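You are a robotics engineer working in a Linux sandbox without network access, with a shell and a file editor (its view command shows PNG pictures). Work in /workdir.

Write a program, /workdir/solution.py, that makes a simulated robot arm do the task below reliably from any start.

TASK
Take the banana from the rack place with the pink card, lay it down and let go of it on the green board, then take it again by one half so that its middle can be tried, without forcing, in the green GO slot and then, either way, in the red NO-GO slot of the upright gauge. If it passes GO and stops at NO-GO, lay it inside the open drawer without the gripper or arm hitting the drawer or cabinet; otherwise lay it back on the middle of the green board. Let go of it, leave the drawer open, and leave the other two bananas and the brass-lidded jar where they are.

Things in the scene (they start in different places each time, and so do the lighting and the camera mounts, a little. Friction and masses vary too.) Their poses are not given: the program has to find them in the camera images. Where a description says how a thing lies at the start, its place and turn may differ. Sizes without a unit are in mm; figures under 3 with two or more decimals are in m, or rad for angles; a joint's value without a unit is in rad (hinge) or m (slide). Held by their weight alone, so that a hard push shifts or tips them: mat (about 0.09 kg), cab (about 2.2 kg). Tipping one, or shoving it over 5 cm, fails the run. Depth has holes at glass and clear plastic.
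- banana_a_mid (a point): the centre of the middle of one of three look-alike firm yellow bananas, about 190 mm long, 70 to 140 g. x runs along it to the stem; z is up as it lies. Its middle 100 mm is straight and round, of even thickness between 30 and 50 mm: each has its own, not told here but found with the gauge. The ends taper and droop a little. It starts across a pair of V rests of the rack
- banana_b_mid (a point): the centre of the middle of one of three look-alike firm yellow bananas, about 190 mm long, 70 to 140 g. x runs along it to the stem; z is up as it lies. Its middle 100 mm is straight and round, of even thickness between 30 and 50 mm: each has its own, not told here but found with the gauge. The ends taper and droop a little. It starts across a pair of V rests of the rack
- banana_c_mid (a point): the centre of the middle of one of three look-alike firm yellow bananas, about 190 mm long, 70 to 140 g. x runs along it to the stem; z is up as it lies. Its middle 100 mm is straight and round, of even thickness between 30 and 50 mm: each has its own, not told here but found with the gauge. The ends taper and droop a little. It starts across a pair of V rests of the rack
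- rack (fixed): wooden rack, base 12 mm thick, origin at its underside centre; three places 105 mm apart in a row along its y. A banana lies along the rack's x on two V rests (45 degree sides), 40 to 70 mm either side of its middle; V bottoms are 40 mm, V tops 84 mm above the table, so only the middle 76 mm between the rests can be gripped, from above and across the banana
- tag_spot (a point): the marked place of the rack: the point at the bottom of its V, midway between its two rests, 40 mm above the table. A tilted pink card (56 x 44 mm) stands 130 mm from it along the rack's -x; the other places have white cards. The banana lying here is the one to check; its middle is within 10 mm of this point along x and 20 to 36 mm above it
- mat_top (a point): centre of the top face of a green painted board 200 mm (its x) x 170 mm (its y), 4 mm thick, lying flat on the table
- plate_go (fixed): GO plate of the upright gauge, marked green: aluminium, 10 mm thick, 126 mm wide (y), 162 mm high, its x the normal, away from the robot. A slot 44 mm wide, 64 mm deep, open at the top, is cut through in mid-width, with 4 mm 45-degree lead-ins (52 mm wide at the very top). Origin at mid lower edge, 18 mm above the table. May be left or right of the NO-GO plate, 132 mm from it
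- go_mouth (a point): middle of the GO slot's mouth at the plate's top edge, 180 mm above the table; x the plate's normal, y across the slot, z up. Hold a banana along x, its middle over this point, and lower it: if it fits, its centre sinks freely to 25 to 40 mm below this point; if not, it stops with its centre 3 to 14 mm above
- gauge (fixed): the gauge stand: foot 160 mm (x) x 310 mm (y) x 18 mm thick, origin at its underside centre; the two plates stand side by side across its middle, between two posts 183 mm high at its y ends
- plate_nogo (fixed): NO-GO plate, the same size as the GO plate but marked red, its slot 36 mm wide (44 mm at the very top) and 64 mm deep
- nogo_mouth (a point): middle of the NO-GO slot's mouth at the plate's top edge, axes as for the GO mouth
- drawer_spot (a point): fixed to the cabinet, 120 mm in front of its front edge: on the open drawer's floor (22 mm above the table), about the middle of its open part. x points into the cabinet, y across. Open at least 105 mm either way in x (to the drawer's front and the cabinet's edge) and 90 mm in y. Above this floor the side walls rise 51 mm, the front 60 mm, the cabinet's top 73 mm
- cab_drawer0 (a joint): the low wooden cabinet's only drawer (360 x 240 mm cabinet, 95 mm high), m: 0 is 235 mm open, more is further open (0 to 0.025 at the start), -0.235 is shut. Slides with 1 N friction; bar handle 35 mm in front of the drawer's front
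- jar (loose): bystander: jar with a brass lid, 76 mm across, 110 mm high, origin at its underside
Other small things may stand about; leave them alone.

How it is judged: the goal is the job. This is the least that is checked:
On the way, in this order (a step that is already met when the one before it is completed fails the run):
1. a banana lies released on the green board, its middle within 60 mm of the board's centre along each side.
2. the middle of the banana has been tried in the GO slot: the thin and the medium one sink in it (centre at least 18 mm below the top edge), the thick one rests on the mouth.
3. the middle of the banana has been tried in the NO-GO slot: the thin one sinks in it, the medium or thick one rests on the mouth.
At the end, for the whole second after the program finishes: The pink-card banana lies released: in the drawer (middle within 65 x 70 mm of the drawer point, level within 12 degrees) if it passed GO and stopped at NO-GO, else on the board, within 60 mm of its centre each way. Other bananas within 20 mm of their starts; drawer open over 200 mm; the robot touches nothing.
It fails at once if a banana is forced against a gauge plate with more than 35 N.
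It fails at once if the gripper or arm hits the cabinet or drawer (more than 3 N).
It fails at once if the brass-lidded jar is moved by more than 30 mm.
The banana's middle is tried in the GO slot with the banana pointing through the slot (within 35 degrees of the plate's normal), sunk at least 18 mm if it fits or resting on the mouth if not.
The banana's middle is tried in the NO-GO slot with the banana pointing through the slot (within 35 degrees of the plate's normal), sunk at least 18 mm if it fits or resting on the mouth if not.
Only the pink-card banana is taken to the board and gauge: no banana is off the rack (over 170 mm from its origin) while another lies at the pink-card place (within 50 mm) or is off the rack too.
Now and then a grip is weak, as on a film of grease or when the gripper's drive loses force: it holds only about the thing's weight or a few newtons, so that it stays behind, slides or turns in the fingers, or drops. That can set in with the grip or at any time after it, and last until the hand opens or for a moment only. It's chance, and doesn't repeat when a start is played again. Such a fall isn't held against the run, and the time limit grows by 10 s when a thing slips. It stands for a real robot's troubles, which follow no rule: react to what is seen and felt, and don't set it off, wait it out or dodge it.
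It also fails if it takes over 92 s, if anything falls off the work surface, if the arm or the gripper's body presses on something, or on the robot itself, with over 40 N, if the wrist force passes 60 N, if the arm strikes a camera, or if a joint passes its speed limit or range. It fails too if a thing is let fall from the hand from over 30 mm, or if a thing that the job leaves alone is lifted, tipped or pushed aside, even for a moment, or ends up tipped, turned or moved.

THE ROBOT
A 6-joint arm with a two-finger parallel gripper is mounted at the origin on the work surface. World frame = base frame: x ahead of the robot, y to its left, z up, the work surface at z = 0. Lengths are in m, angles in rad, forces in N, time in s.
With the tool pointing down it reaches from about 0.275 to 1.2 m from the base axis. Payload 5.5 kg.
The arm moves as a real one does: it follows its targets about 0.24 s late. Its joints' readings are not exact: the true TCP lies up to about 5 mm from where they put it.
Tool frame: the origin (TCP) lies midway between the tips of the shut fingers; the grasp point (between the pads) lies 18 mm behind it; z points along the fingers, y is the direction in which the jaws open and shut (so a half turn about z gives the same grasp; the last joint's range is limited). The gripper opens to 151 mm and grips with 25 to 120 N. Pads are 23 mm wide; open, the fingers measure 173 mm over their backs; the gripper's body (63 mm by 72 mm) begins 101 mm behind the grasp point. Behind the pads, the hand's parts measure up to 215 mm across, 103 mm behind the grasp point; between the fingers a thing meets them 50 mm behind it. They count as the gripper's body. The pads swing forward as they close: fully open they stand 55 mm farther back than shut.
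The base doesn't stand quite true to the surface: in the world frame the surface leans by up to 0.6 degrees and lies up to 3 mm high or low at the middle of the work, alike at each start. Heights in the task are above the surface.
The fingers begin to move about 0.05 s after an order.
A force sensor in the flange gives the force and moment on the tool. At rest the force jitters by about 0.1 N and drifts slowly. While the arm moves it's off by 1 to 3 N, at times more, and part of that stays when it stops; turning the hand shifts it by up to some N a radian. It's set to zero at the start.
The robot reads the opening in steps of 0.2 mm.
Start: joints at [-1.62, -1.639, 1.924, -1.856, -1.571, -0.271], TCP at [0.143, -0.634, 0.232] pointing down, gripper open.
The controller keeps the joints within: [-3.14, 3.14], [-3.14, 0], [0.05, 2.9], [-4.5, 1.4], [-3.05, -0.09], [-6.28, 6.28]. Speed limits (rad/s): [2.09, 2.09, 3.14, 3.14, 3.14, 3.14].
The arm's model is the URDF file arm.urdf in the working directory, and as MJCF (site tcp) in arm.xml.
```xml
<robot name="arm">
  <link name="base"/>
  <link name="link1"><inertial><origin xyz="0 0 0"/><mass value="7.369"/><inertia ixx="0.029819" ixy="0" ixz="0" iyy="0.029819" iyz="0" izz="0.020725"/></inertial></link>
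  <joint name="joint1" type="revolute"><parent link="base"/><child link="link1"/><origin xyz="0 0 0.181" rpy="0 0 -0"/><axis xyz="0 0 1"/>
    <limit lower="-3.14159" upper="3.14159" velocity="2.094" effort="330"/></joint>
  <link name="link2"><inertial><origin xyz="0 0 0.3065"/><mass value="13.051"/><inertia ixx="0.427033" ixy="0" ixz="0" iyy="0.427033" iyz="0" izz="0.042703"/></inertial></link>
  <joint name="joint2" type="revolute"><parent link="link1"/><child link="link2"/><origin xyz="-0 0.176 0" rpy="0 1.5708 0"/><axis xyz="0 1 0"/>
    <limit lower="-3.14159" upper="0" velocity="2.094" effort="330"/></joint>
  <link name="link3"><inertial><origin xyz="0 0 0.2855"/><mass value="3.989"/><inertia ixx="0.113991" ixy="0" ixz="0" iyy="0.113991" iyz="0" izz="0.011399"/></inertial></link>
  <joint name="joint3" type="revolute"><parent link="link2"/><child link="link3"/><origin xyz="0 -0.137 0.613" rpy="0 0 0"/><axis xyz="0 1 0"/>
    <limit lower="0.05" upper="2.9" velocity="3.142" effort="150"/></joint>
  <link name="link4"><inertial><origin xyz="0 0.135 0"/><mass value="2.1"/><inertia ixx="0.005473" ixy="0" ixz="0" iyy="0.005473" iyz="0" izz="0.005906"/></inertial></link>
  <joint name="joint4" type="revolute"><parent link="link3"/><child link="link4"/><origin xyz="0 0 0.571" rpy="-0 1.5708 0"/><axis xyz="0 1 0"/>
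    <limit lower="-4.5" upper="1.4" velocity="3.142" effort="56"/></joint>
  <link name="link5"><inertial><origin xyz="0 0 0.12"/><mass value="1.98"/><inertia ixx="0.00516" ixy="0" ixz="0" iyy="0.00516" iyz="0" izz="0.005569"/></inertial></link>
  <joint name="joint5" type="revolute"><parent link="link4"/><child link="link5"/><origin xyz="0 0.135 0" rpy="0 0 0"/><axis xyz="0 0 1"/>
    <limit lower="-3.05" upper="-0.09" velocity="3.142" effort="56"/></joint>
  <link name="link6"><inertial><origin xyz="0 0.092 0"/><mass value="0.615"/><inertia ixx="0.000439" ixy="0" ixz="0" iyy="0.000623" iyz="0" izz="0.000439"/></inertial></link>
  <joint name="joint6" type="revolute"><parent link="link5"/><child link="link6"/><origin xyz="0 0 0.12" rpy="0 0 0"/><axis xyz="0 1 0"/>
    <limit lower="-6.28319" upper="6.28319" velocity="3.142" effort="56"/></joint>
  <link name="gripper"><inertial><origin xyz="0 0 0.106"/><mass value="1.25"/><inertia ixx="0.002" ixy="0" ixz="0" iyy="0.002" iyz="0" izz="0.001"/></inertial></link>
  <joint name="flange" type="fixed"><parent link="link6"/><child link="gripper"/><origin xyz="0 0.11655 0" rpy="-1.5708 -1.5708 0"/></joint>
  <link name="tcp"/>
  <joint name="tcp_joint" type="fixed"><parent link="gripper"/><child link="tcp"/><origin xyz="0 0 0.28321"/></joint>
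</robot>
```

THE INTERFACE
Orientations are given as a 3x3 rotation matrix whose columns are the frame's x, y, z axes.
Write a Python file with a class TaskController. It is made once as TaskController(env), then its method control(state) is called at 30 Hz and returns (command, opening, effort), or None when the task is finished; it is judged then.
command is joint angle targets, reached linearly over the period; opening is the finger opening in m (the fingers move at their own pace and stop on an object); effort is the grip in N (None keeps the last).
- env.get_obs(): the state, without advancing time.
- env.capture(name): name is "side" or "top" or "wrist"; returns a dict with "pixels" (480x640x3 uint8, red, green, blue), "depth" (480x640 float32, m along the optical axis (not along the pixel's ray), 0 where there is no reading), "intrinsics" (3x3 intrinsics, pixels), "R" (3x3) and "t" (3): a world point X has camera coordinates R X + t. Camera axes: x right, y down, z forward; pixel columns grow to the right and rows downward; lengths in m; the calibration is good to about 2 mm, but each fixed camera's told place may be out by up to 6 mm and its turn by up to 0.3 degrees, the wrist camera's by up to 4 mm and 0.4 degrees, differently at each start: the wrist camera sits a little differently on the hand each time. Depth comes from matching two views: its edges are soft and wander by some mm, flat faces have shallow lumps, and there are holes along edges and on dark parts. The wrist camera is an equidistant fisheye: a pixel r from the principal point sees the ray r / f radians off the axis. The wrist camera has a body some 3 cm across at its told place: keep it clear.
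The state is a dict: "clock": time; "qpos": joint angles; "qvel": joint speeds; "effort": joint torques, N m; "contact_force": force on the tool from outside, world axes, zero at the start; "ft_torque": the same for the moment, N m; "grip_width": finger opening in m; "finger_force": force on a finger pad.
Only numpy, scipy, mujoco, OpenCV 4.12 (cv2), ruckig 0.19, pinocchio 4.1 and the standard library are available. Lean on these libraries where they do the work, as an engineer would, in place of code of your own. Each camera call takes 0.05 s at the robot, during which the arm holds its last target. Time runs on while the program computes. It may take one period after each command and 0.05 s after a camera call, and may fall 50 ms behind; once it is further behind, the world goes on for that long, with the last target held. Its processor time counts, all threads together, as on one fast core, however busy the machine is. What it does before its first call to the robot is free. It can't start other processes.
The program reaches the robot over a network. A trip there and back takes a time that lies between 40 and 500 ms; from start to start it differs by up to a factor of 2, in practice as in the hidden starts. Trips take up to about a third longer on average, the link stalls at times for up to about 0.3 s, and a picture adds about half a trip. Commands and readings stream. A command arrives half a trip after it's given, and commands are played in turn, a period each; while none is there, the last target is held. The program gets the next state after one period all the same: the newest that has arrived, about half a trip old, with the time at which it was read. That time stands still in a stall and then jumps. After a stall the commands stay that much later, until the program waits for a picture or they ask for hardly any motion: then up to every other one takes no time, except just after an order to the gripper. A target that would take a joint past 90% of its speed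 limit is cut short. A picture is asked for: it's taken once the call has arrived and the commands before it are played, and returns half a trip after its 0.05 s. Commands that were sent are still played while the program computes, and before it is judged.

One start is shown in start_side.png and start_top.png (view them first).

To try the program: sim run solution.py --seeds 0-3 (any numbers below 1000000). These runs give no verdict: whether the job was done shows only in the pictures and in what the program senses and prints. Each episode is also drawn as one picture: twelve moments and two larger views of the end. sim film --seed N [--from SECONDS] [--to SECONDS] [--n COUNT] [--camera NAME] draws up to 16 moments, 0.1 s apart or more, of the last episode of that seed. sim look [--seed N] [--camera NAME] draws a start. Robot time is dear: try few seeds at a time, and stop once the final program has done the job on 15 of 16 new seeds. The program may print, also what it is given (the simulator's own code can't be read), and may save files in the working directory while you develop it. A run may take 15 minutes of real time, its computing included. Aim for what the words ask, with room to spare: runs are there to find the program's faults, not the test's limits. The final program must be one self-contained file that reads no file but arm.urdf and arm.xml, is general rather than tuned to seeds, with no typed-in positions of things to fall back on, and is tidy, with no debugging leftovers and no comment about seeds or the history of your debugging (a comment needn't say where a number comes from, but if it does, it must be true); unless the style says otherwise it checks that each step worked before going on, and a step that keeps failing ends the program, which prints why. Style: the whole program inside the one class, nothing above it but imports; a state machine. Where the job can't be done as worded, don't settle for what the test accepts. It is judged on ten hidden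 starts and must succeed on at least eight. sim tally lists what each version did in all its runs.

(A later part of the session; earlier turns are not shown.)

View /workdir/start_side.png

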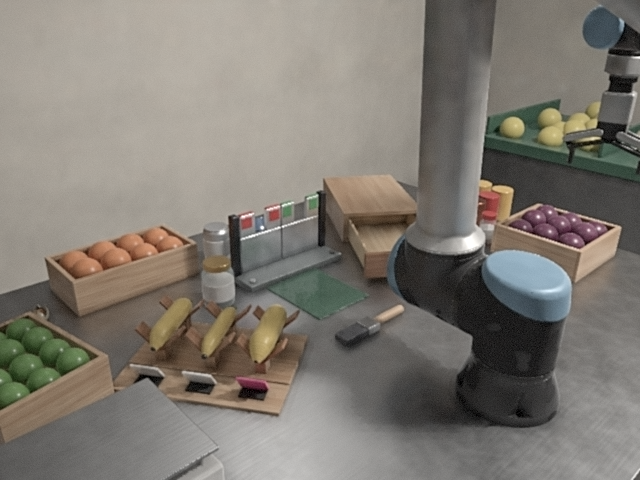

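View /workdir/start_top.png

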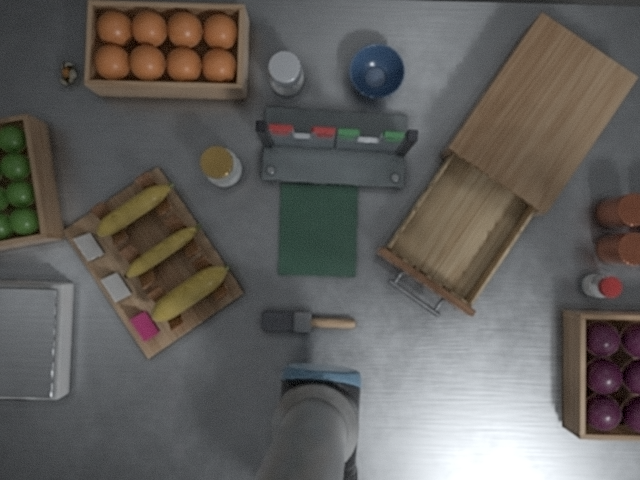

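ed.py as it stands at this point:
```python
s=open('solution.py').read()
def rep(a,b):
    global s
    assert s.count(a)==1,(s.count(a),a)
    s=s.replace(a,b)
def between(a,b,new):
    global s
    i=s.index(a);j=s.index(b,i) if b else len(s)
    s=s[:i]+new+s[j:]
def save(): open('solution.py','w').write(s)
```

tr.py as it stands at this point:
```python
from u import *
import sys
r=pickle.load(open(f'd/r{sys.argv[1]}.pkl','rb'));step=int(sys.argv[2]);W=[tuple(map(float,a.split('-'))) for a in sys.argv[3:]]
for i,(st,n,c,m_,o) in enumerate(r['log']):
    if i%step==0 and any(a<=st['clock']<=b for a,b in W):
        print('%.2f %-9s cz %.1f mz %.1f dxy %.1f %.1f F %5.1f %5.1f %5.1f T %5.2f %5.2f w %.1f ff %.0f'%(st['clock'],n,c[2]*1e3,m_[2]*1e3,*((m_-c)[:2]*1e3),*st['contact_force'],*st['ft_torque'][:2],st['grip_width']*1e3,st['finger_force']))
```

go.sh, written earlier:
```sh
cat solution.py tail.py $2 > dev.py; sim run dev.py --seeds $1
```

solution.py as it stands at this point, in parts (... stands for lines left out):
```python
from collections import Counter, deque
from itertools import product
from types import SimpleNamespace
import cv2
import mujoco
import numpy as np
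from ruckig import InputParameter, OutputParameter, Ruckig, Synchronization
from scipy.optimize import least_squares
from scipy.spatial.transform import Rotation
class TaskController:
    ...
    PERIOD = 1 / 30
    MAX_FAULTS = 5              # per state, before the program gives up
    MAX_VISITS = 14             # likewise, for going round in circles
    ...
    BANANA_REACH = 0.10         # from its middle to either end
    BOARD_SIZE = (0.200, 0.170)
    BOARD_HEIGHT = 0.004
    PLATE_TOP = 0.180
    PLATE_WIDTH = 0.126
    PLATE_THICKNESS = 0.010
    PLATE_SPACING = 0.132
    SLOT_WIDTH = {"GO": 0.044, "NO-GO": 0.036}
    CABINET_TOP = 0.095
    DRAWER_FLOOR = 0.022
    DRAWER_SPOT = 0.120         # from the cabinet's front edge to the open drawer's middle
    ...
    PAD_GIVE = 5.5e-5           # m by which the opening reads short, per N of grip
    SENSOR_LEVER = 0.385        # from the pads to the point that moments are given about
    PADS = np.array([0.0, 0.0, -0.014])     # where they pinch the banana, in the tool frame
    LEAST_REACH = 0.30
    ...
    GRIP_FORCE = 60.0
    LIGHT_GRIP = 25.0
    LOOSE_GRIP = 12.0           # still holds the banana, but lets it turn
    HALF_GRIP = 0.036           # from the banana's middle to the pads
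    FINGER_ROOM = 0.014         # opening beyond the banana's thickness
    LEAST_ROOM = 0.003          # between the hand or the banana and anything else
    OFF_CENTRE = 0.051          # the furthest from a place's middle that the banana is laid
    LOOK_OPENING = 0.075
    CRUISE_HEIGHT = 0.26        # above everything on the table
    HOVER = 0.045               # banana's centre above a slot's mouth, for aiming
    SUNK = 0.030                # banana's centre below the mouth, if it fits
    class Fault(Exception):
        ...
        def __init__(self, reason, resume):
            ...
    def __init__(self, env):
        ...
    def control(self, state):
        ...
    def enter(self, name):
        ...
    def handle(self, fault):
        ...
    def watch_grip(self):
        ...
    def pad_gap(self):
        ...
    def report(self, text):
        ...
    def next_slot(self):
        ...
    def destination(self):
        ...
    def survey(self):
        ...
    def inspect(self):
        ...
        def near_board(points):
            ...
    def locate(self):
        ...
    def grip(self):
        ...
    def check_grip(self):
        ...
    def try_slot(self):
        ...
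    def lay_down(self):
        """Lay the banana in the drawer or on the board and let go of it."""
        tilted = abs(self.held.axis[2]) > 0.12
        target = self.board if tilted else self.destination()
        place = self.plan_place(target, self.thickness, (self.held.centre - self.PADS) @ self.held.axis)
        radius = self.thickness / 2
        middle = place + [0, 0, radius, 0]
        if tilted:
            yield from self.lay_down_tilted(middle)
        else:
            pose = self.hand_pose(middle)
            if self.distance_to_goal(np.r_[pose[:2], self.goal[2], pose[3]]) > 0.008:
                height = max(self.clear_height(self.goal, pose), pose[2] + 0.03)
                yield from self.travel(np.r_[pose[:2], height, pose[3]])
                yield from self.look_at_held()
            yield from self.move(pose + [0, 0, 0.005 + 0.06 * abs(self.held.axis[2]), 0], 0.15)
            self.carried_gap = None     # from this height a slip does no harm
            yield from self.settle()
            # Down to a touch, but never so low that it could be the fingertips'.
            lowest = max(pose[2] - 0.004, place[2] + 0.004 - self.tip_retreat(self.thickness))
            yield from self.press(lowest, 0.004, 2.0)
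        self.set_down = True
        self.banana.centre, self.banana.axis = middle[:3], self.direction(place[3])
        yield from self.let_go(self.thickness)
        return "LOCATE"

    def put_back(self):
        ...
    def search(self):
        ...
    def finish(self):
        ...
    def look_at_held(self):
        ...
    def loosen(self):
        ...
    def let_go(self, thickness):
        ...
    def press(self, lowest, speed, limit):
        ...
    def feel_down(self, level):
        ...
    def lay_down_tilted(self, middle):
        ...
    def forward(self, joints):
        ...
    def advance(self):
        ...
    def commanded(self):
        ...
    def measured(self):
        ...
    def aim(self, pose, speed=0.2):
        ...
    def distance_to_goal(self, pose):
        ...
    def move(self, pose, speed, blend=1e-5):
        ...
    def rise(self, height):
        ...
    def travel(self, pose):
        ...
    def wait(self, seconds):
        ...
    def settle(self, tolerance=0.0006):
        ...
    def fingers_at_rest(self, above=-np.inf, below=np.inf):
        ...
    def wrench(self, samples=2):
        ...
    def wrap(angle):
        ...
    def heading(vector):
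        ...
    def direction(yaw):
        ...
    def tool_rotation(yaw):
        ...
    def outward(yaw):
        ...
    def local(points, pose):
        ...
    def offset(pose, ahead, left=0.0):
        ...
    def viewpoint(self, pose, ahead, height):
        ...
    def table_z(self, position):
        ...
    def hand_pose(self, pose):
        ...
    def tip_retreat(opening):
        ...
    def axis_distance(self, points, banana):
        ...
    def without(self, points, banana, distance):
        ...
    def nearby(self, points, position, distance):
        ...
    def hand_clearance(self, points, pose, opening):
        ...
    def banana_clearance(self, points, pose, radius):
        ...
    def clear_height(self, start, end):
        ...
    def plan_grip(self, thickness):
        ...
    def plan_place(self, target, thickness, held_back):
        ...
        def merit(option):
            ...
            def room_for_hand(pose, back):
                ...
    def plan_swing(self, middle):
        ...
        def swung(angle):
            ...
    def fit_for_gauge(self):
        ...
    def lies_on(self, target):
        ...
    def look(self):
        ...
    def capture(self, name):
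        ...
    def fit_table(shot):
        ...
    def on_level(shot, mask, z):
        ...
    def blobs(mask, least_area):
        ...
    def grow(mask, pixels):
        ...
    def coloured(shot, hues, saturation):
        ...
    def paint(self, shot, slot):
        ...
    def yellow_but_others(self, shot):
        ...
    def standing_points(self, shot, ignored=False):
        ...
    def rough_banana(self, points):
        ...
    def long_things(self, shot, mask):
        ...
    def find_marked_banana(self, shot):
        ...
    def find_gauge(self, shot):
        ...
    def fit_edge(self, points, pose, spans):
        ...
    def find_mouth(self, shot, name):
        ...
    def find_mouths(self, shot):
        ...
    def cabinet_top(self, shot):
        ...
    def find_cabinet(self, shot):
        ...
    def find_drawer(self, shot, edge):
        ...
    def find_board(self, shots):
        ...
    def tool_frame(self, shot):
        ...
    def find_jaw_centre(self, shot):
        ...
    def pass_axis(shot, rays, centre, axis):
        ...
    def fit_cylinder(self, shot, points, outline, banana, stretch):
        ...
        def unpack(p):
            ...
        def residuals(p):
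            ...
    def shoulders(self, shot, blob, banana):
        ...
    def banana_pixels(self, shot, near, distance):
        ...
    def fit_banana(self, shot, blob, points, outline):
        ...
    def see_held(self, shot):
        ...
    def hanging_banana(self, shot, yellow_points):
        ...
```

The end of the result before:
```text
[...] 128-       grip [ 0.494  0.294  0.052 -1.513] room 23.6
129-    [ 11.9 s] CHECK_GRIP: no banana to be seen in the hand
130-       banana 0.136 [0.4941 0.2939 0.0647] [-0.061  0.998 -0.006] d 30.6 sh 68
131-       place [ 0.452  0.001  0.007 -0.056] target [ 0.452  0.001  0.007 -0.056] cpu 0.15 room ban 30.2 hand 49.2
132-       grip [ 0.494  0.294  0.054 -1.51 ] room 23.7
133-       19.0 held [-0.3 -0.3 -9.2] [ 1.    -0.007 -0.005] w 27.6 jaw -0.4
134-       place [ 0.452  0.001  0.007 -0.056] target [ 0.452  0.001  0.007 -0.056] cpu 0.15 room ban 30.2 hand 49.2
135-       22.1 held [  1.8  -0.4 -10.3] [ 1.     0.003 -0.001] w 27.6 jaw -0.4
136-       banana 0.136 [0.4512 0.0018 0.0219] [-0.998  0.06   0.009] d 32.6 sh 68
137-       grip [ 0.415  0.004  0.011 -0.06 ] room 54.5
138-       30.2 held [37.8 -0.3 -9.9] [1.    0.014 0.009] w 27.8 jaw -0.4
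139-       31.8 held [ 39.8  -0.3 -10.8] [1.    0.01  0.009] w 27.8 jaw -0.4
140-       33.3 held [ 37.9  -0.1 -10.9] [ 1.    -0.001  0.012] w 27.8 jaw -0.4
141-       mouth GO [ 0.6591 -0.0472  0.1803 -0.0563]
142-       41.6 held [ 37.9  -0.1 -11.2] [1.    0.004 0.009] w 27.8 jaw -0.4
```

```bash
cd /workdir && python - <<'E'
from ed import *
rep('''            self.carried_gap = None     # from this height a slip does no harm
            yield from self.settle()
''','''            self.carried_gap = None     # from this height a slip does no harm
            yield from self.settle()
            self.loosen()               # so that the banana can bed down in the fingers
''')
save()
E
python tr.py 4595 2 57-61.5 | head -70; sh go.sh 104,106 > o2.txt 2>&1; grep -v "held\|mouth [GN]" o2.txt
```

```text
57.04 LAY_DOWN  cz 17.6 mz 21.8 dxy -0.1 0.0 F  -1.0   2.1  -0.8 T -0.01  0.10 w 27.8 ff 65
57.11 LAY_DOWN  cz 17.6 mz 20.1 dxy -0.1 0.1 F  -1.1   1.7  -0.9 T -0.01  0.10 w 27.8 ff 65
57.18 LAY_DOWN  cz 17.6 mz 18.9 dxy -0.1 0.1 F  -1.5   1.4  -1.6 T -0.00  0.09 w 27.8 ff 65
57.24 LAY_DOWN  cz 17.6 mz 18.4 dxy -0.1 0.1 F  -1.1   1.6  -1.0 T -0.01  0.09 w 27.8 ff 65
57.31 LAY_DOWN  cz 17.5 mz 18.0 dxy -0.1 0.1 F  -0.7   1.4  -1.5 T -0.01  0.09 w 27.8 ff 65
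57.38 LAY_DOWN  cz 17.2 mz 17.8 dxy -0.1 0.1 F  -0.8   1.5  -1.4 T -0.01  0.10 w 27.8 ff 65
57.44 LAY_DOWN  cz 17.0 mz 17.7 dxy -0.1 0.1 F  -1.0   1.3  -1.2 T -0.01  0.09 w 27.8 ff 65
57.46 LAY_DOWN  cz 16.7 mz 17.6 dxy -0.1 0.1 F  -0.9   1.3  -1.2 T -0.01  0.09 w 27.8 ff 65
57.46 LAY_DOWN  cz 16.4 mz 17.6 dxy -0.1 0.1 F  -0.9   1.3  -1.2 T -0.01  0.09 w 27.8 ff 65
57.46 LAY_DOWN  cz 16.2 mz 17.6 dxy -0.1 0.1 F  -0.9   1.3  -1.2 T -0.01  0.09 w 27.8 ff 65
57.72 LAY_DOWN  cz 15.9 mz 17.2 dxy -0.1 0.1 F  -0.8   1.3  -1.3 T -0.00  0.09 w 27.8 ff 65
57.78 LAY_DOWN  cz 15.6 mz 17.1 dxy -0.1 0.1 F  -0.7   1.4  -1.6 T -0.00  0.09 w 27.8 ff 65
57.84 LAY_DOWN  cz 15.4 mz 17.1 dxy -0.1 0.1 F  -0.6   1.2  -1.0 T -0.00  0.10 w 27.8 ff 65
57.91 LAY_DOWN  cz 15.1 mz 17.0 dxy -0.1 0.1 F  -1.0   1.1  -1.2 T -0.01  0.08 w 27.8 ff 65
57.98 LAY_DOWN  cz 14.8 mz 16.8 dxy -0.1 0.1 F  -0.7   1.3  -1.3 T -0.01  0.08 w 27.8 ff 65
58.05 LAY_DOWN  cz 14.6 mz 16.6 dxy -0.1 0.1 F  -1.0   1.2  -1.2 T -0.00  0.09 w 27.8 ff 65
58.11 LAY_DOWN  cz 14.5 mz 16.4 dxy -0.1 0.1 F  -0.8   1.1  -1.2 T -0.01  0.09 w 27.8 ff 65
58.17 LAY_DOWN  cz 14.2 mz 16.2 dxy -0.1 0.1 F  -0.7   1.5  -1.2 T -0.01  0.09 w 27.8 ff 65
58.25 LAY_DOWN  cz 14.0 mz 15.9 dxy -0.1 0.1 F  -1.0   1.4  -1.4 T -0.00  0.10 w 27.8 ff 65
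58.31 LAY_DOWN  cz 13.7 mz 15.7 dxy -0.1 0.1 F  -0.6   1.4  -1.3 T -0.00  0.10 w 27.8 ff 65
58.38 LAY_DOWN  cz 13.4 mz 15.4 dxy -0.1 0.1 F  -0.5   1.3  -1.4 T  0.00  0.09 w 27.8 ff 65
58.45 LAY_DOWN  cz 13.3 mz 15.1 dxy -0.1 0.1 F  -0.8   1.5  -1.3 T  0.00  0.09 w 27.8 ff 65
58.52 LAY_DOWN  cz 13.0 mz 14.9 dxy -0.1 0.1 F  -0.5   1.7  -1.5 T -0.00  0.09 w 27.8 ff 65
58.58 LAY_DOWN  cz 12.7 mz 14.7 dxy -0.1 0.1 F  -0.6   1.8  -1.2 T  0.00  0.09 w 27.8 ff 65
58.63 LAY_DOWN  cz 12.5 mz 14.4 dxy -0.1 0.1 F  -0.6   1.5  -0.8 T -0.00  0.09 w 27.8 ff 65
58.72 LAY_DOWN  cz 12.2 mz 14.1 dxy -0.1 0.1 F  -0.6   1.7  -1.0 T -0.00  0.09 w 27.8 ff 65
58.78 LAY_DOWN  cz 12.0 mz 13.9 dxy -0.1 0.1 F  -0.5   1.9  -1.2 T  0.00  0.09 w 27.8 ff 65
58.84 LAY_DOWN  cz 11.7 mz 13.6 dxy -0.1 0.1 F  -0.7   1.5  -1.0 T -0.00  0.09 w 27.8 ff 65
58.91 LAY_DOWN  cz 11.5 mz 13.4 dxy -0.1 0.1 F  -0.3   1.7  -1.1 T -0.01  0.08 w 27.8 ff 65
58.98 LAY_DOWN  cz 11.2 mz 13.1 dxy -0.1 0.1 F  -0.3   2.1  -1.2 T -0.00  0.09 w 27.8 ff 65
59.04 LAY_DOWN  cz 11.0 mz 12.9 dxy -0.1 0.1 F  -0.1   2.5  -1.1 T -0.01  0.09 w 27.8 ff 65
59.12 LAY_DOWN  cz 10.7 mz 12.6 dxy -0.1 0.1 F  -0.8   2.4  -1.2 T -0.00  0.09 w 27.8 ff 65
59.17 LAY_DOWN  cz 10.4 mz 12.4 dxy -0.1 0.1 F  -0.7   2.5  -0.5 T -0.01  0.15 w 27.8 ff 65
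59.25 LAY_DOWN  cz 10.3 mz 12.2 dxy -0.0 0.0 F  -1.7   3.1   4.1 T  0.16  0.49 w 27.8 ff 66
59.32 LAY_DOWN  cz 11.6 mz 12.1 dxy 0.2 -0.1 F  -2.1   3.1   7.5 T  0.27  0.73 w 27.8 ff 66
59.38 LAY_DOWN  cz 12.2 mz 12.1 dxy 0.4 -0.2 F  -3.3   3.2  11.2 T  0.38  0.98 w 27.8 ff 66
59.43 LAY_DOWN  cz 12.2 mz 12.0 dxy 0.6 -0.2 F  -4.0   3.4  14.4 T  0.50  1.22 w 27.8 ff 67
59.50 LAY_DOWN  cz 12.2 mz 12.0 dxy 0.8 -0.3 F  -4.3   3.5  18.1 T  0.62  1.51 w 27.8 ff 67
59.58 LAY_DOWN  cz 12.2 mz 11.8 dxy 1.0 -0.4 F  -0.7   1.7   0.9 T -0.09 -0.01 w 29.3 ff 40
59.65 LAY_DOWN  cz 12.2 mz 11.0 dxy 0.2 -0.1 F  -0.8   2.2  -0.2 T  0.01  0.08 w 39.4 ff 0
59.72 LAY_DOWN  cz 12.2 mz 11.0 dxy -0.0 0.0 F  -0.5   2.0   0.3 T -0.01  0.04 w 45.5 ff 0
59.77 LAY_DOWN  cz 12.2 mz 11.3 dxy -0.0 0.0 F  -0.5   2.0   0.3 T -0.01  0.03 w 45.7 ff 0
59.84 LAY_DOWN  cz 12.3 mz 11.6 dxy 0.0 -0.0 F  -0.9   2.2   0.2 T -0.01  0.04 w 45.7 ff 0
59.91 LAY_DOWN  cz 14.2 mz 11.8 dxy 0.0 -0.0 F  -0.8   2.3   0.2 T -0.01  0.03 w 45.7 ff 0
59.97 LAY_DOWN  cz 21.2 mz 11.9 dxy 0.0 -0.0 F  -0.7   2.0   0.1 T -0.01  0.02 w 45.7 ff 0
60.04 LAY_DOWN  cz 33.1 mz 12.0 dxy 0.0 -0.0 F  -0.9   2.1   0.0 T -0.00  0.03 w 45.7 ff 0
60.12 LAY_DOWN  cz 46.4 mz 12.1 dxy 0.0 -0.0 F  -0.4   2.0  -0.3 T -0.00  0.02 w 45.7 ff 0
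60.18 LAY_DOWN  cz 59.7 mz 12.1 dxy 0.0 -0.0 F  -1.0   2.1  -0.0 T -0.00  0.01 w 45.7 ff 0
60.25 LAY_DOWN  cz 73.0 mz 12.3 dxy -0.0 0.0 F  -1.0   2.2  -0.7 T -0.01  0.02 w 45.7 ff 0
60.31 LAY_DOWN  cz 86.4 mz 12.9 dxy -0.1 0.0 F  -1.0   1.9  -1.4 T -0.00  0.02 w 45.7 ff 0
60.37 LOCATE    cz 99.3 mz 14.9 dxy -0.1 0.0 F  -1.2   1.9  -1.7 T -0.01  0.04 w 45.7 ff 0
60.45 LOCATE    cz 111.2 mz 21.2 dxy 1.2 -0.1 F  -0.4   1.9  -2.1 T -0.00  0.04 w 45.7 ff 0
60.52 LOCATE    cz 119.8 mz 29.1 dxy 3.2 -0.3 F  -1.3   1.9  -1.2 T  0.00  0.02 w 45.7 ff 0
60.58 LOCATE    cz 123.0 mz 37.7 dxy 5.1 -0.6 F  -1.2   1.1  -1.3 T -0.00  0.03 w 45.7 ff 0
60.65 LOCATE    cz 123.3 mz 50.2 dxy 5.7 -0.8 F  -0.4   1.1  -1.5 T  0.00  0.02 w 45.7 ff 0
60.72 LOCATE    cz 123.3 mz 62.1 dxy 5.9 -0.9 F  -0.8   2.8  -1.1 T -0.01  0.01 w 45.7 ff 0
60.78 LOCATE    cz 123.3 mz 74.5 dxy 6.0 -0.9 F  -0.1   1.8  -1.1 T  0.00 -0.01 w 45.7 ff 0
60.84 LOCATE    cz 123.3 mz 85.2 dxy 5.7 -1.0 F   0.7   2.8  -0.8 T -0.00 -0.02 w 45.7 ff 0
60.90 LOCATE    cz 123.3 mz 95.2 dxy 5.1 -0.9 F  -0.8   1.4   0.4 T -0.01 -0.01 w 45.7 ff 0
60.98 LOCATE    cz 123.3 mz 105.7 dxy 3.9 -0.8 F  -1.1   2.0   1.0 T -0.01  0.02 w 45.7 ff 0
61.05 LOCATE    cz 123.3 mz 112.8 dxy 2.7 -0.6 F  -1.4   1.6   0.9 T -0.02  0.05 w 45.7 ff 0
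61.12 LOCATE    cz 123.3 mz 116.8 dxy 1.8 -0.4 F  -1.4   2.4  -0.1 T -0.00  0.04 w 45.7 ff 0
61.18 LOCATE    cz 123.3 mz 119.4 dxy 1.2 -0.3 F  -0.7   2.1   0.4 T -0.00  0.04 w 45.7 ff 0
61.25 LOCATE    cz 123.3 mz 120.9 dxy 0.7 -0.2 F  -0.3   1.8  -0.3 T  0.00  0.03 w 45.7 ff 0
61.32 FINISH    cz 123.3 mz 121.9 dxy 0.5 -0.1 F  -1.1   1.9  -0.3 T -0.00  0.03 w 45.7 ff 0
seed 104: ran (56.54 s, 0.4 s of it while the program computed)
  peaks (forces smoothed over 0.04 s; joint_speed as a share of its limit): {'wrist_N': 14.69, 'joint_speed': 0.53}
  printed:
       banana 0.136 [0.4941 0.2948 0.0646] [-0.061  0.998 -0.005] d 30.9 sh 0
       place [ 0.452  0.001  0.007 -0.063] target [ 0.452  0.001  0.007 -0.063] cpu 0.14 room ban 30.9 hand 48.5
       grip [ 0.494  0.295  0.053 -1.51 ] room 24.4
       place [ 0.452  0.001  0.007 -0.063] target [ 0.452  0.001  0.007 -0.063] cpu 0.14 room ban 30.9 hand 49.6
       banana 0.136 [0.4499 0.0019 0.0217] [-0.998  0.056  0.004] d 32.8 sh 68
       grip [ 0.414  0.003  0.011 -0.056] room 54.0
    [ 36.8 s] GO: sinks, centre -29 mm from the top edge
    [ 47.4 s] NO-GO: sinks, centre -29 mm from the top edge
       place [ 0.452  0.001  0.007 -0.063] target [ 0.452  0.001  0.007 -0.063] cpu 0.06 room ban 30.9 hand 53.6
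       banana 0.136 [0.4512 0.0016 0.0217] [-0.998  0.056  0.005] d 32.8 sh 68
    [ 55.2 s] done: the banana lies on the board
    SURVEY@0.0 INSPECT@0.0 LOCATE@5.2 GRIP@7.7 CHECK_GRIP@11.4 LAY_DOWN@11.9 LOCATE@19.7 GRIP@20.7 CHECK_GRIP@23.9 TRY_SLOT@24.4 TRY_SLOT@36.8 LAY_DOWN@47.4 LOCATE@54.1 FINISH@55.0 DONE@55.2 thick 0.031675359714925286
       force peaks [(11.2, 'GRIP', 6.2), (18.9, 'LAY_DOWN', 17.1), (23.4, 'GRIP', 6.7), (53.3, 'LAY_DOWN', 14.9)]
    saved 4595
seed 106: ran (59.95 s, 0.31 s of it while the program computed)
  peaks (forces smoothed over 0.04 s; joint_speed as a share of its limit): {'wrist_N': 17.27, 'joint_speed': 0.58}
  printed:
       banana 0.136 [0.5386 0.362  0.0664] [-0.686  0.728  0.001] d 27.5 sh 0
       place [ 0.446 -0.023  0.008  0.231] target [ 0.446 -0.023  0.008  0.231] cpu 0.13 room ban 61.9 hand 91.1
       grip [ 0.539  0.363  0.056 -0.815] room 28.1
       place [ 0.446 -0.023  0.008  0.231] target [ 0.446 -0.023  0.008  0.231] cpu 0.13 room ban 61.9 hand 90.0
       banana 0.136 [ 0.4453 -0.021   0.0233] [-0.979 -0.205  0.005] d 31.3 sh 68
       grip [ 0.41  -0.027  0.013  0.207] room 67.2
    [ 39.0 s] GO: sinks, centre -29 mm from the top edge
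    [ 50.8 s] NO-GO: sinks, centre -29 mm from the top edge
       place [ 0.446 -0.023  0.008  0.231] target [ 0.446 -0.023  0.008  0.231] cpu 0.05 room ban 61.9 hand 63.9
       banana 0.132 [ 0.4444 -0.0229  0.0231] [-0.976 -0.216  0.012] d 31.5 sh 68
    [ 58.5 s] done: the banana lies on the board
    SURVEY@0.0 INSPECT@0.0 LOCATE@5.7 GRIP@8.0 CHECK_GRIP@12.0 LAY_DOWN@12.6 LOCATE@20.0 GRIP@21.1 CHECK_GRIP@24.6 TRY_SLOT@25.2 TRY_SLOT@39.0 LAY_DOWN@50.8 LOCATE@57.5 FINISH@58.2 DONE@58.5 thick 0.03140273294186592
       force peaks [(7.5, 'LOCATE', 6.3), (19.1, 'LAY_DOWN', 11.7), (56.7, 'LAY_DOWN', 15.7)]
    saved 28725
seed 104 drawn, picture: /workdir/pics/film_36_104.png
seed 106 drawn, picture: /workdir/pics/film_36_106.png
2 run
```

```bash
cd /workdir && python tr.py 4595 3 16.5-19.3 51-53.8
```

View /workdir/pics/film_36_106.png

```text
16.56 LAY_DOWN  cz 18.1 mz 18.6 dxy -0.1 0.1 F  -1.2   1.4  -0.9 T -0.00  0.05 w 27.8 ff 64
16.65 LAY_DOWN  cz 17.7 mz 18.3 dxy -0.1 0.1 F  -1.3   1.5  -1.3 T -0.00  0.05 w 27.8 ff 64
16.77 LAY_DOWN  cz 17.3 mz 18.2 dxy -0.1 0.0 F  -1.1   1.8  -1.2 T -0.01  0.03 w 30.7 ff 18
16.86 LAY_DOWN  cz 16.9 mz 18.0 dxy -0.1 0.0 F  -1.0   1.6  -1.1 T -0.01  0.04 w 30.7 ff 18
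16.97 LAY_DOWN  cz 16.5 mz 17.7 dxy -0.1 0.0 F  -0.8   1.2  -0.7 T -0.01  0.04 w 30.7 ff 18
17.07 LAY_DOWN  cz 16.1 mz 17.3 dxy -0.1 0.0 F  -0.5   1.6  -1.3 T -0.02  0.04 w 30.7 ff 18
17.16 LAY_DOWN  cz 15.7 mz 17.0 dxy -0.1 0.0 F  -0.7   1.9  -0.8 T -0.01  0.05 w 30.7 ff 18
17.27 LAY_DOWN  cz 15.3 mz 16.5 dxy -0.1 0.0 F  -0.9   1.5  -1.0 T -0.01  0.05 w 30.7 ff 18
17.36 LAY_DOWN  cz 14.9 mz 16.2 dxy -0.1 0.0 F  -0.9   2.0  -1.6 T -0.00  0.04 w 30.7 ff 18
17.47 LAY_DOWN  cz 14.5 mz 15.8 dxy -0.1 0.1 F  -1.1   2.0  -1.2 T -0.01  0.04 w 30.7 ff 18
17.56 LAY_DOWN  cz 14.1 mz 15.4 dxy -0.1 0.0 F  -0.5   1.6  -1.1 T -0.01  0.05 w 30.7 ff 18
17.58 LAY_DOWN  cz 13.7 mz 15.3 dxy -0.1 0.1 F  -0.3   1.7  -1.1 T -0.01  0.05 w 30.7 ff 18
17.76 LAY_DOWN  cz 13.3 mz 14.6 dxy -0.1 0.1 F  -0.6   2.0  -1.4 T -0.01  0.04 w 30.7 ff 18
17.86 LAY_DOWN  cz 12.9 mz 14.3 dxy -0.1 0.0 F  -1.1   2.1  -1.3 T -0.02  0.04 w 30.7 ff 18
17.97 LAY_DOWN  cz 12.5 mz 14.0 dxy -0.1 0.0 F  -1.0   1.9  -0.9 T -0.01  0.05 w 30.7 ff 18
18.07 LAY_DOWN  cz 12.1 mz 13.7 dxy -0.1 0.0 F  -0.7   1.9  -0.8 T -0.01  0.04 w 30.7 ff 18
18.16 LAY_DOWN  cz 11.7 mz 13.3 dxy -0.1 0.0 F  -1.1   2.0  -1.2 T -0.01  0.04 w 30.7 ff 18
18.27 LAY_DOWN  cz 11.3 mz 12.9 dxy -0.1 0.0 F  -0.8   2.1  -0.9 T -0.01  0.04 w 30.7 ff 18
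18.36 LAY_DOWN  cz 10.9 mz 12.6 dxy -0.1 0.0 F  -1.0   1.8  -1.0 T -0.02  0.04 w 30.7 ff 18
18.45 LAY_DOWN  cz 10.5 mz 12.2 dxy -0.1 0.0 F  -1.0   2.0  -1.2 T -0.01  0.04 w 30.7 ff 18
18.57 LAY_DOWN  cz 10.1 mz 11.8 dxy -0.1 0.0 F  -1.1   1.7  -0.4 T  0.04  0.01 w 30.7 ff 18
18.66 LAY_DOWN  cz 9.9 mz 11.5 dxy 0.0 0.0 F  -0.5   2.3   1.0 T  0.15  0.06 w 30.7 ff 18
18.76 LAY_DOWN  cz 11.0 mz 11.3 dxy 0.2 -0.1 F  -3.1   3.2   9.2 T  0.40  0.97 w 30.7 ff 19
18.86 LAY_DOWN  cz 11.4 mz 11.2 dxy 0.6 -0.2 F  -4.6   3.7  15.6 T  0.54  1.44 w 30.7 ff 19
18.96 LAY_DOWN  cz 11.4 mz 10.6 dxy 0.2 -0.1 F  -1.3   1.8  -0.4 T  0.01  0.07 w 41.0 ff 0
19.07 LAY_DOWN  cz 11.4 mz 10.6 dxy -0.0 0.0 F  -1.1   1.9  -0.4 T -0.01  0.03 w 45.7 ff 0
19.17 LAY_DOWN  cz 11.4 mz 11.0 dxy 0.0 -0.0 F  -0.9   1.8  -0.4 T -0.00  0.03 w 45.7 ff 0
19.26 LAY_DOWN  cz 16.1 mz 11.1 dxy 0.0 -0.0 F  -0.8   2.2  -0.4 T  0.00  0.03 w 45.7 ff 0
51.08 LAY_DOWN  cz 17.5 mz 18.0 dxy -0.1 0.1 F  -0.3   1.2  -0.7 T -0.01  0.09 w 27.8 ff 65
51.17 LAY_DOWN  cz 17.1 mz 17.8 dxy -0.1 0.1 F  -0.2   1.5  -0.8 T -0.01  0.09 w 27.8 ff 65
51.27 LAY_DOWN  cz 16.7 mz 17.6 dxy -0.1 0.1 F  -0.6   1.0  -0.8 T -0.01  0.08 w 30.7 ff 17
51.37 LAY_DOWN  cz 16.3 mz 17.4 dxy -0.1 0.1 F  -0.4   0.8  -0.9 T -0.01  0.10 w 30.7 ff 17
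51.48 LAY_DOWN  cz 15.9 mz 17.1 dxy -0.1 0.1 F  -0.3   1.3  -1.2 T -0.00  0.09 w 30.7 ff 17
51.56 LAY_DOWN  cz 15.5 mz 16.8 dxy -0.1 0.1 F  -0.6   1.6  -0.6 T -0.01  0.10 w 30.7 ff 17
51.67 LAY_DOWN  cz 15.1 mz 16.3 dxy -0.1 0.1 F  -0.4   1.3  -0.7 T -0.00  0.09 w 30.7 ff 17
51.77 LAY_DOWN  cz 14.7 mz 16.0 dxy -0.1 0.1 F  -0.3   1.2  -1.2 T -0.01  0.09 w 30.7 ff 17
51.86 LAY_DOWN  cz 14.3 mz 15.6 dxy -0.1 0.1 F  -0.8   1.6  -0.5 T -0.01  0.10 w 30.7 ff 17
51.98 LAY_DOWN  cz 13.9 mz 15.1 dxy -0.1 0.1 F  -0.6   1.8  -1.5 T -0.00  0.09 w 30.7 ff 17
52.08 LAY_DOWN  cz 13.5 mz 14.8 dxy -0.1 0.1 F  -0.7   2.0  -1.2 T -0.00  0.08 w 30.7 ff 17
52.16 LAY_DOWN  cz 13.1 mz 14.4 dxy -0.1 0.1 F  -0.8   2.1  -1.2 T -0.01  0.09 w 30.7 ff 17
52.26 LAY_DOWN  cz 12.7 mz 14.0 dxy -0.1 0.1 F  -0.3   2.3  -0.6 T -0.01  0.10 w 30.7 ff 17
52.28 LAY_DOWN  cz 12.3 mz 13.9 dxy -0.1 0.1 F  -0.8   1.9  -1.1 T -0.01  0.10 w 30.7 ff 17
52.46 LAY_DOWN  cz 11.9 mz 13.2 dxy -0.1 0.1 F  -0.6   2.1  -1.0 T -0.01  0.10 w 30.7 ff 17
52.49 LAY_DOWN  cz 11.5 mz 13.1 dxy -0.1 0.1 F  -0.7   2.2  -0.4 T -0.01  0.09 w 30.7 ff 17
52.67 LAY_DOWN  cz 11.1 mz 12.5 dxy -0.1 0.1 F  -0.4   1.9  -0.6 T -0.01  0.10 w 30.7 ff 17
52.77 LAY_DOWN  cz 10.7 mz 12.3 dxy -0.1 0.1 F  -0.6   2.1  -0.7 T -0.01  0.10 w 30.7 ff 17
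52.88 LAY_DOWN  cz 10.3 mz 11.9 dxy -0.1 0.1 F  -0.2   2.0  -1.1 T -0.00  0.09 w 30.7 ff 17
52.96 LAY_DOWN  cz 9.9 mz 11.6 dxy -0.1 0.1 F  -0.3   2.2  -0.4 T -0.00  0.11 w 30.7 ff 17
52.96 LAY_DOWN  cz 9.9 mz 11.6 dxy -0.1 0.1 F  -0.3   2.2  -0.4 T -0.00  0.11 w 30.7 ff 17
53.17 LAY_DOWN  cz 10.9 mz 11.1 dxy 0.2 -0.1 F  -2.8   2.8   8.4 T  0.28  0.79 w 30.9 ff 18
53.27 LAY_DOWN  cz 11.2 mz 11.0 dxy 0.5 -0.2 F  -3.6   3.3  13.8 T  0.43  1.17 w 30.9 ff 19
53.37 LAY_DOWN  cz 11.2 mz 10.4 dxy 0.1 -0.0 F  -0.7   1.9   0.4 T -0.01  0.07 w 42.6 ff 0
53.48 LAY_DOWN  cz 11.2 mz 10.6 dxy -0.0 0.0 F  -1.0   2.1   0.3 T -0.02  0.04 w 45.7 ff 0
53.57 LAY_DOWN  cz 11.8 mz 10.8 dxy 0.0 -0.0 F  -0.8   2.4   0.2 T -0.02  0.03 w 45.7 ff 0
53.67 LAY_DOWN  cz 20.2 mz 11.0 dxy 0.0 -0.0 F  -0.4   2.3   0.3 T -0.02  0.04 w 45.7 ff 0
53.77 LAY_DOWN  cz 38.7 mz 11.1 dxy -0.0 -0.0 F  -0.6   2.4   0.1 T -0.02  0.02 w 45.7 ff 0
53.77 LAY_DOWN  cz 58.7 mz 11.1 dxy -0.0 -0.0 F  -0.6   2.4   0.1 T -0.02  0.02 w 45.7 ff 0
53.77 LAY_DOWN  cz 78.7 mz 11.1 dxy -0.0 -0.0 F  -0.6   2.4   0.1 T -0.02  0.02 w 45.7 ff 0
```

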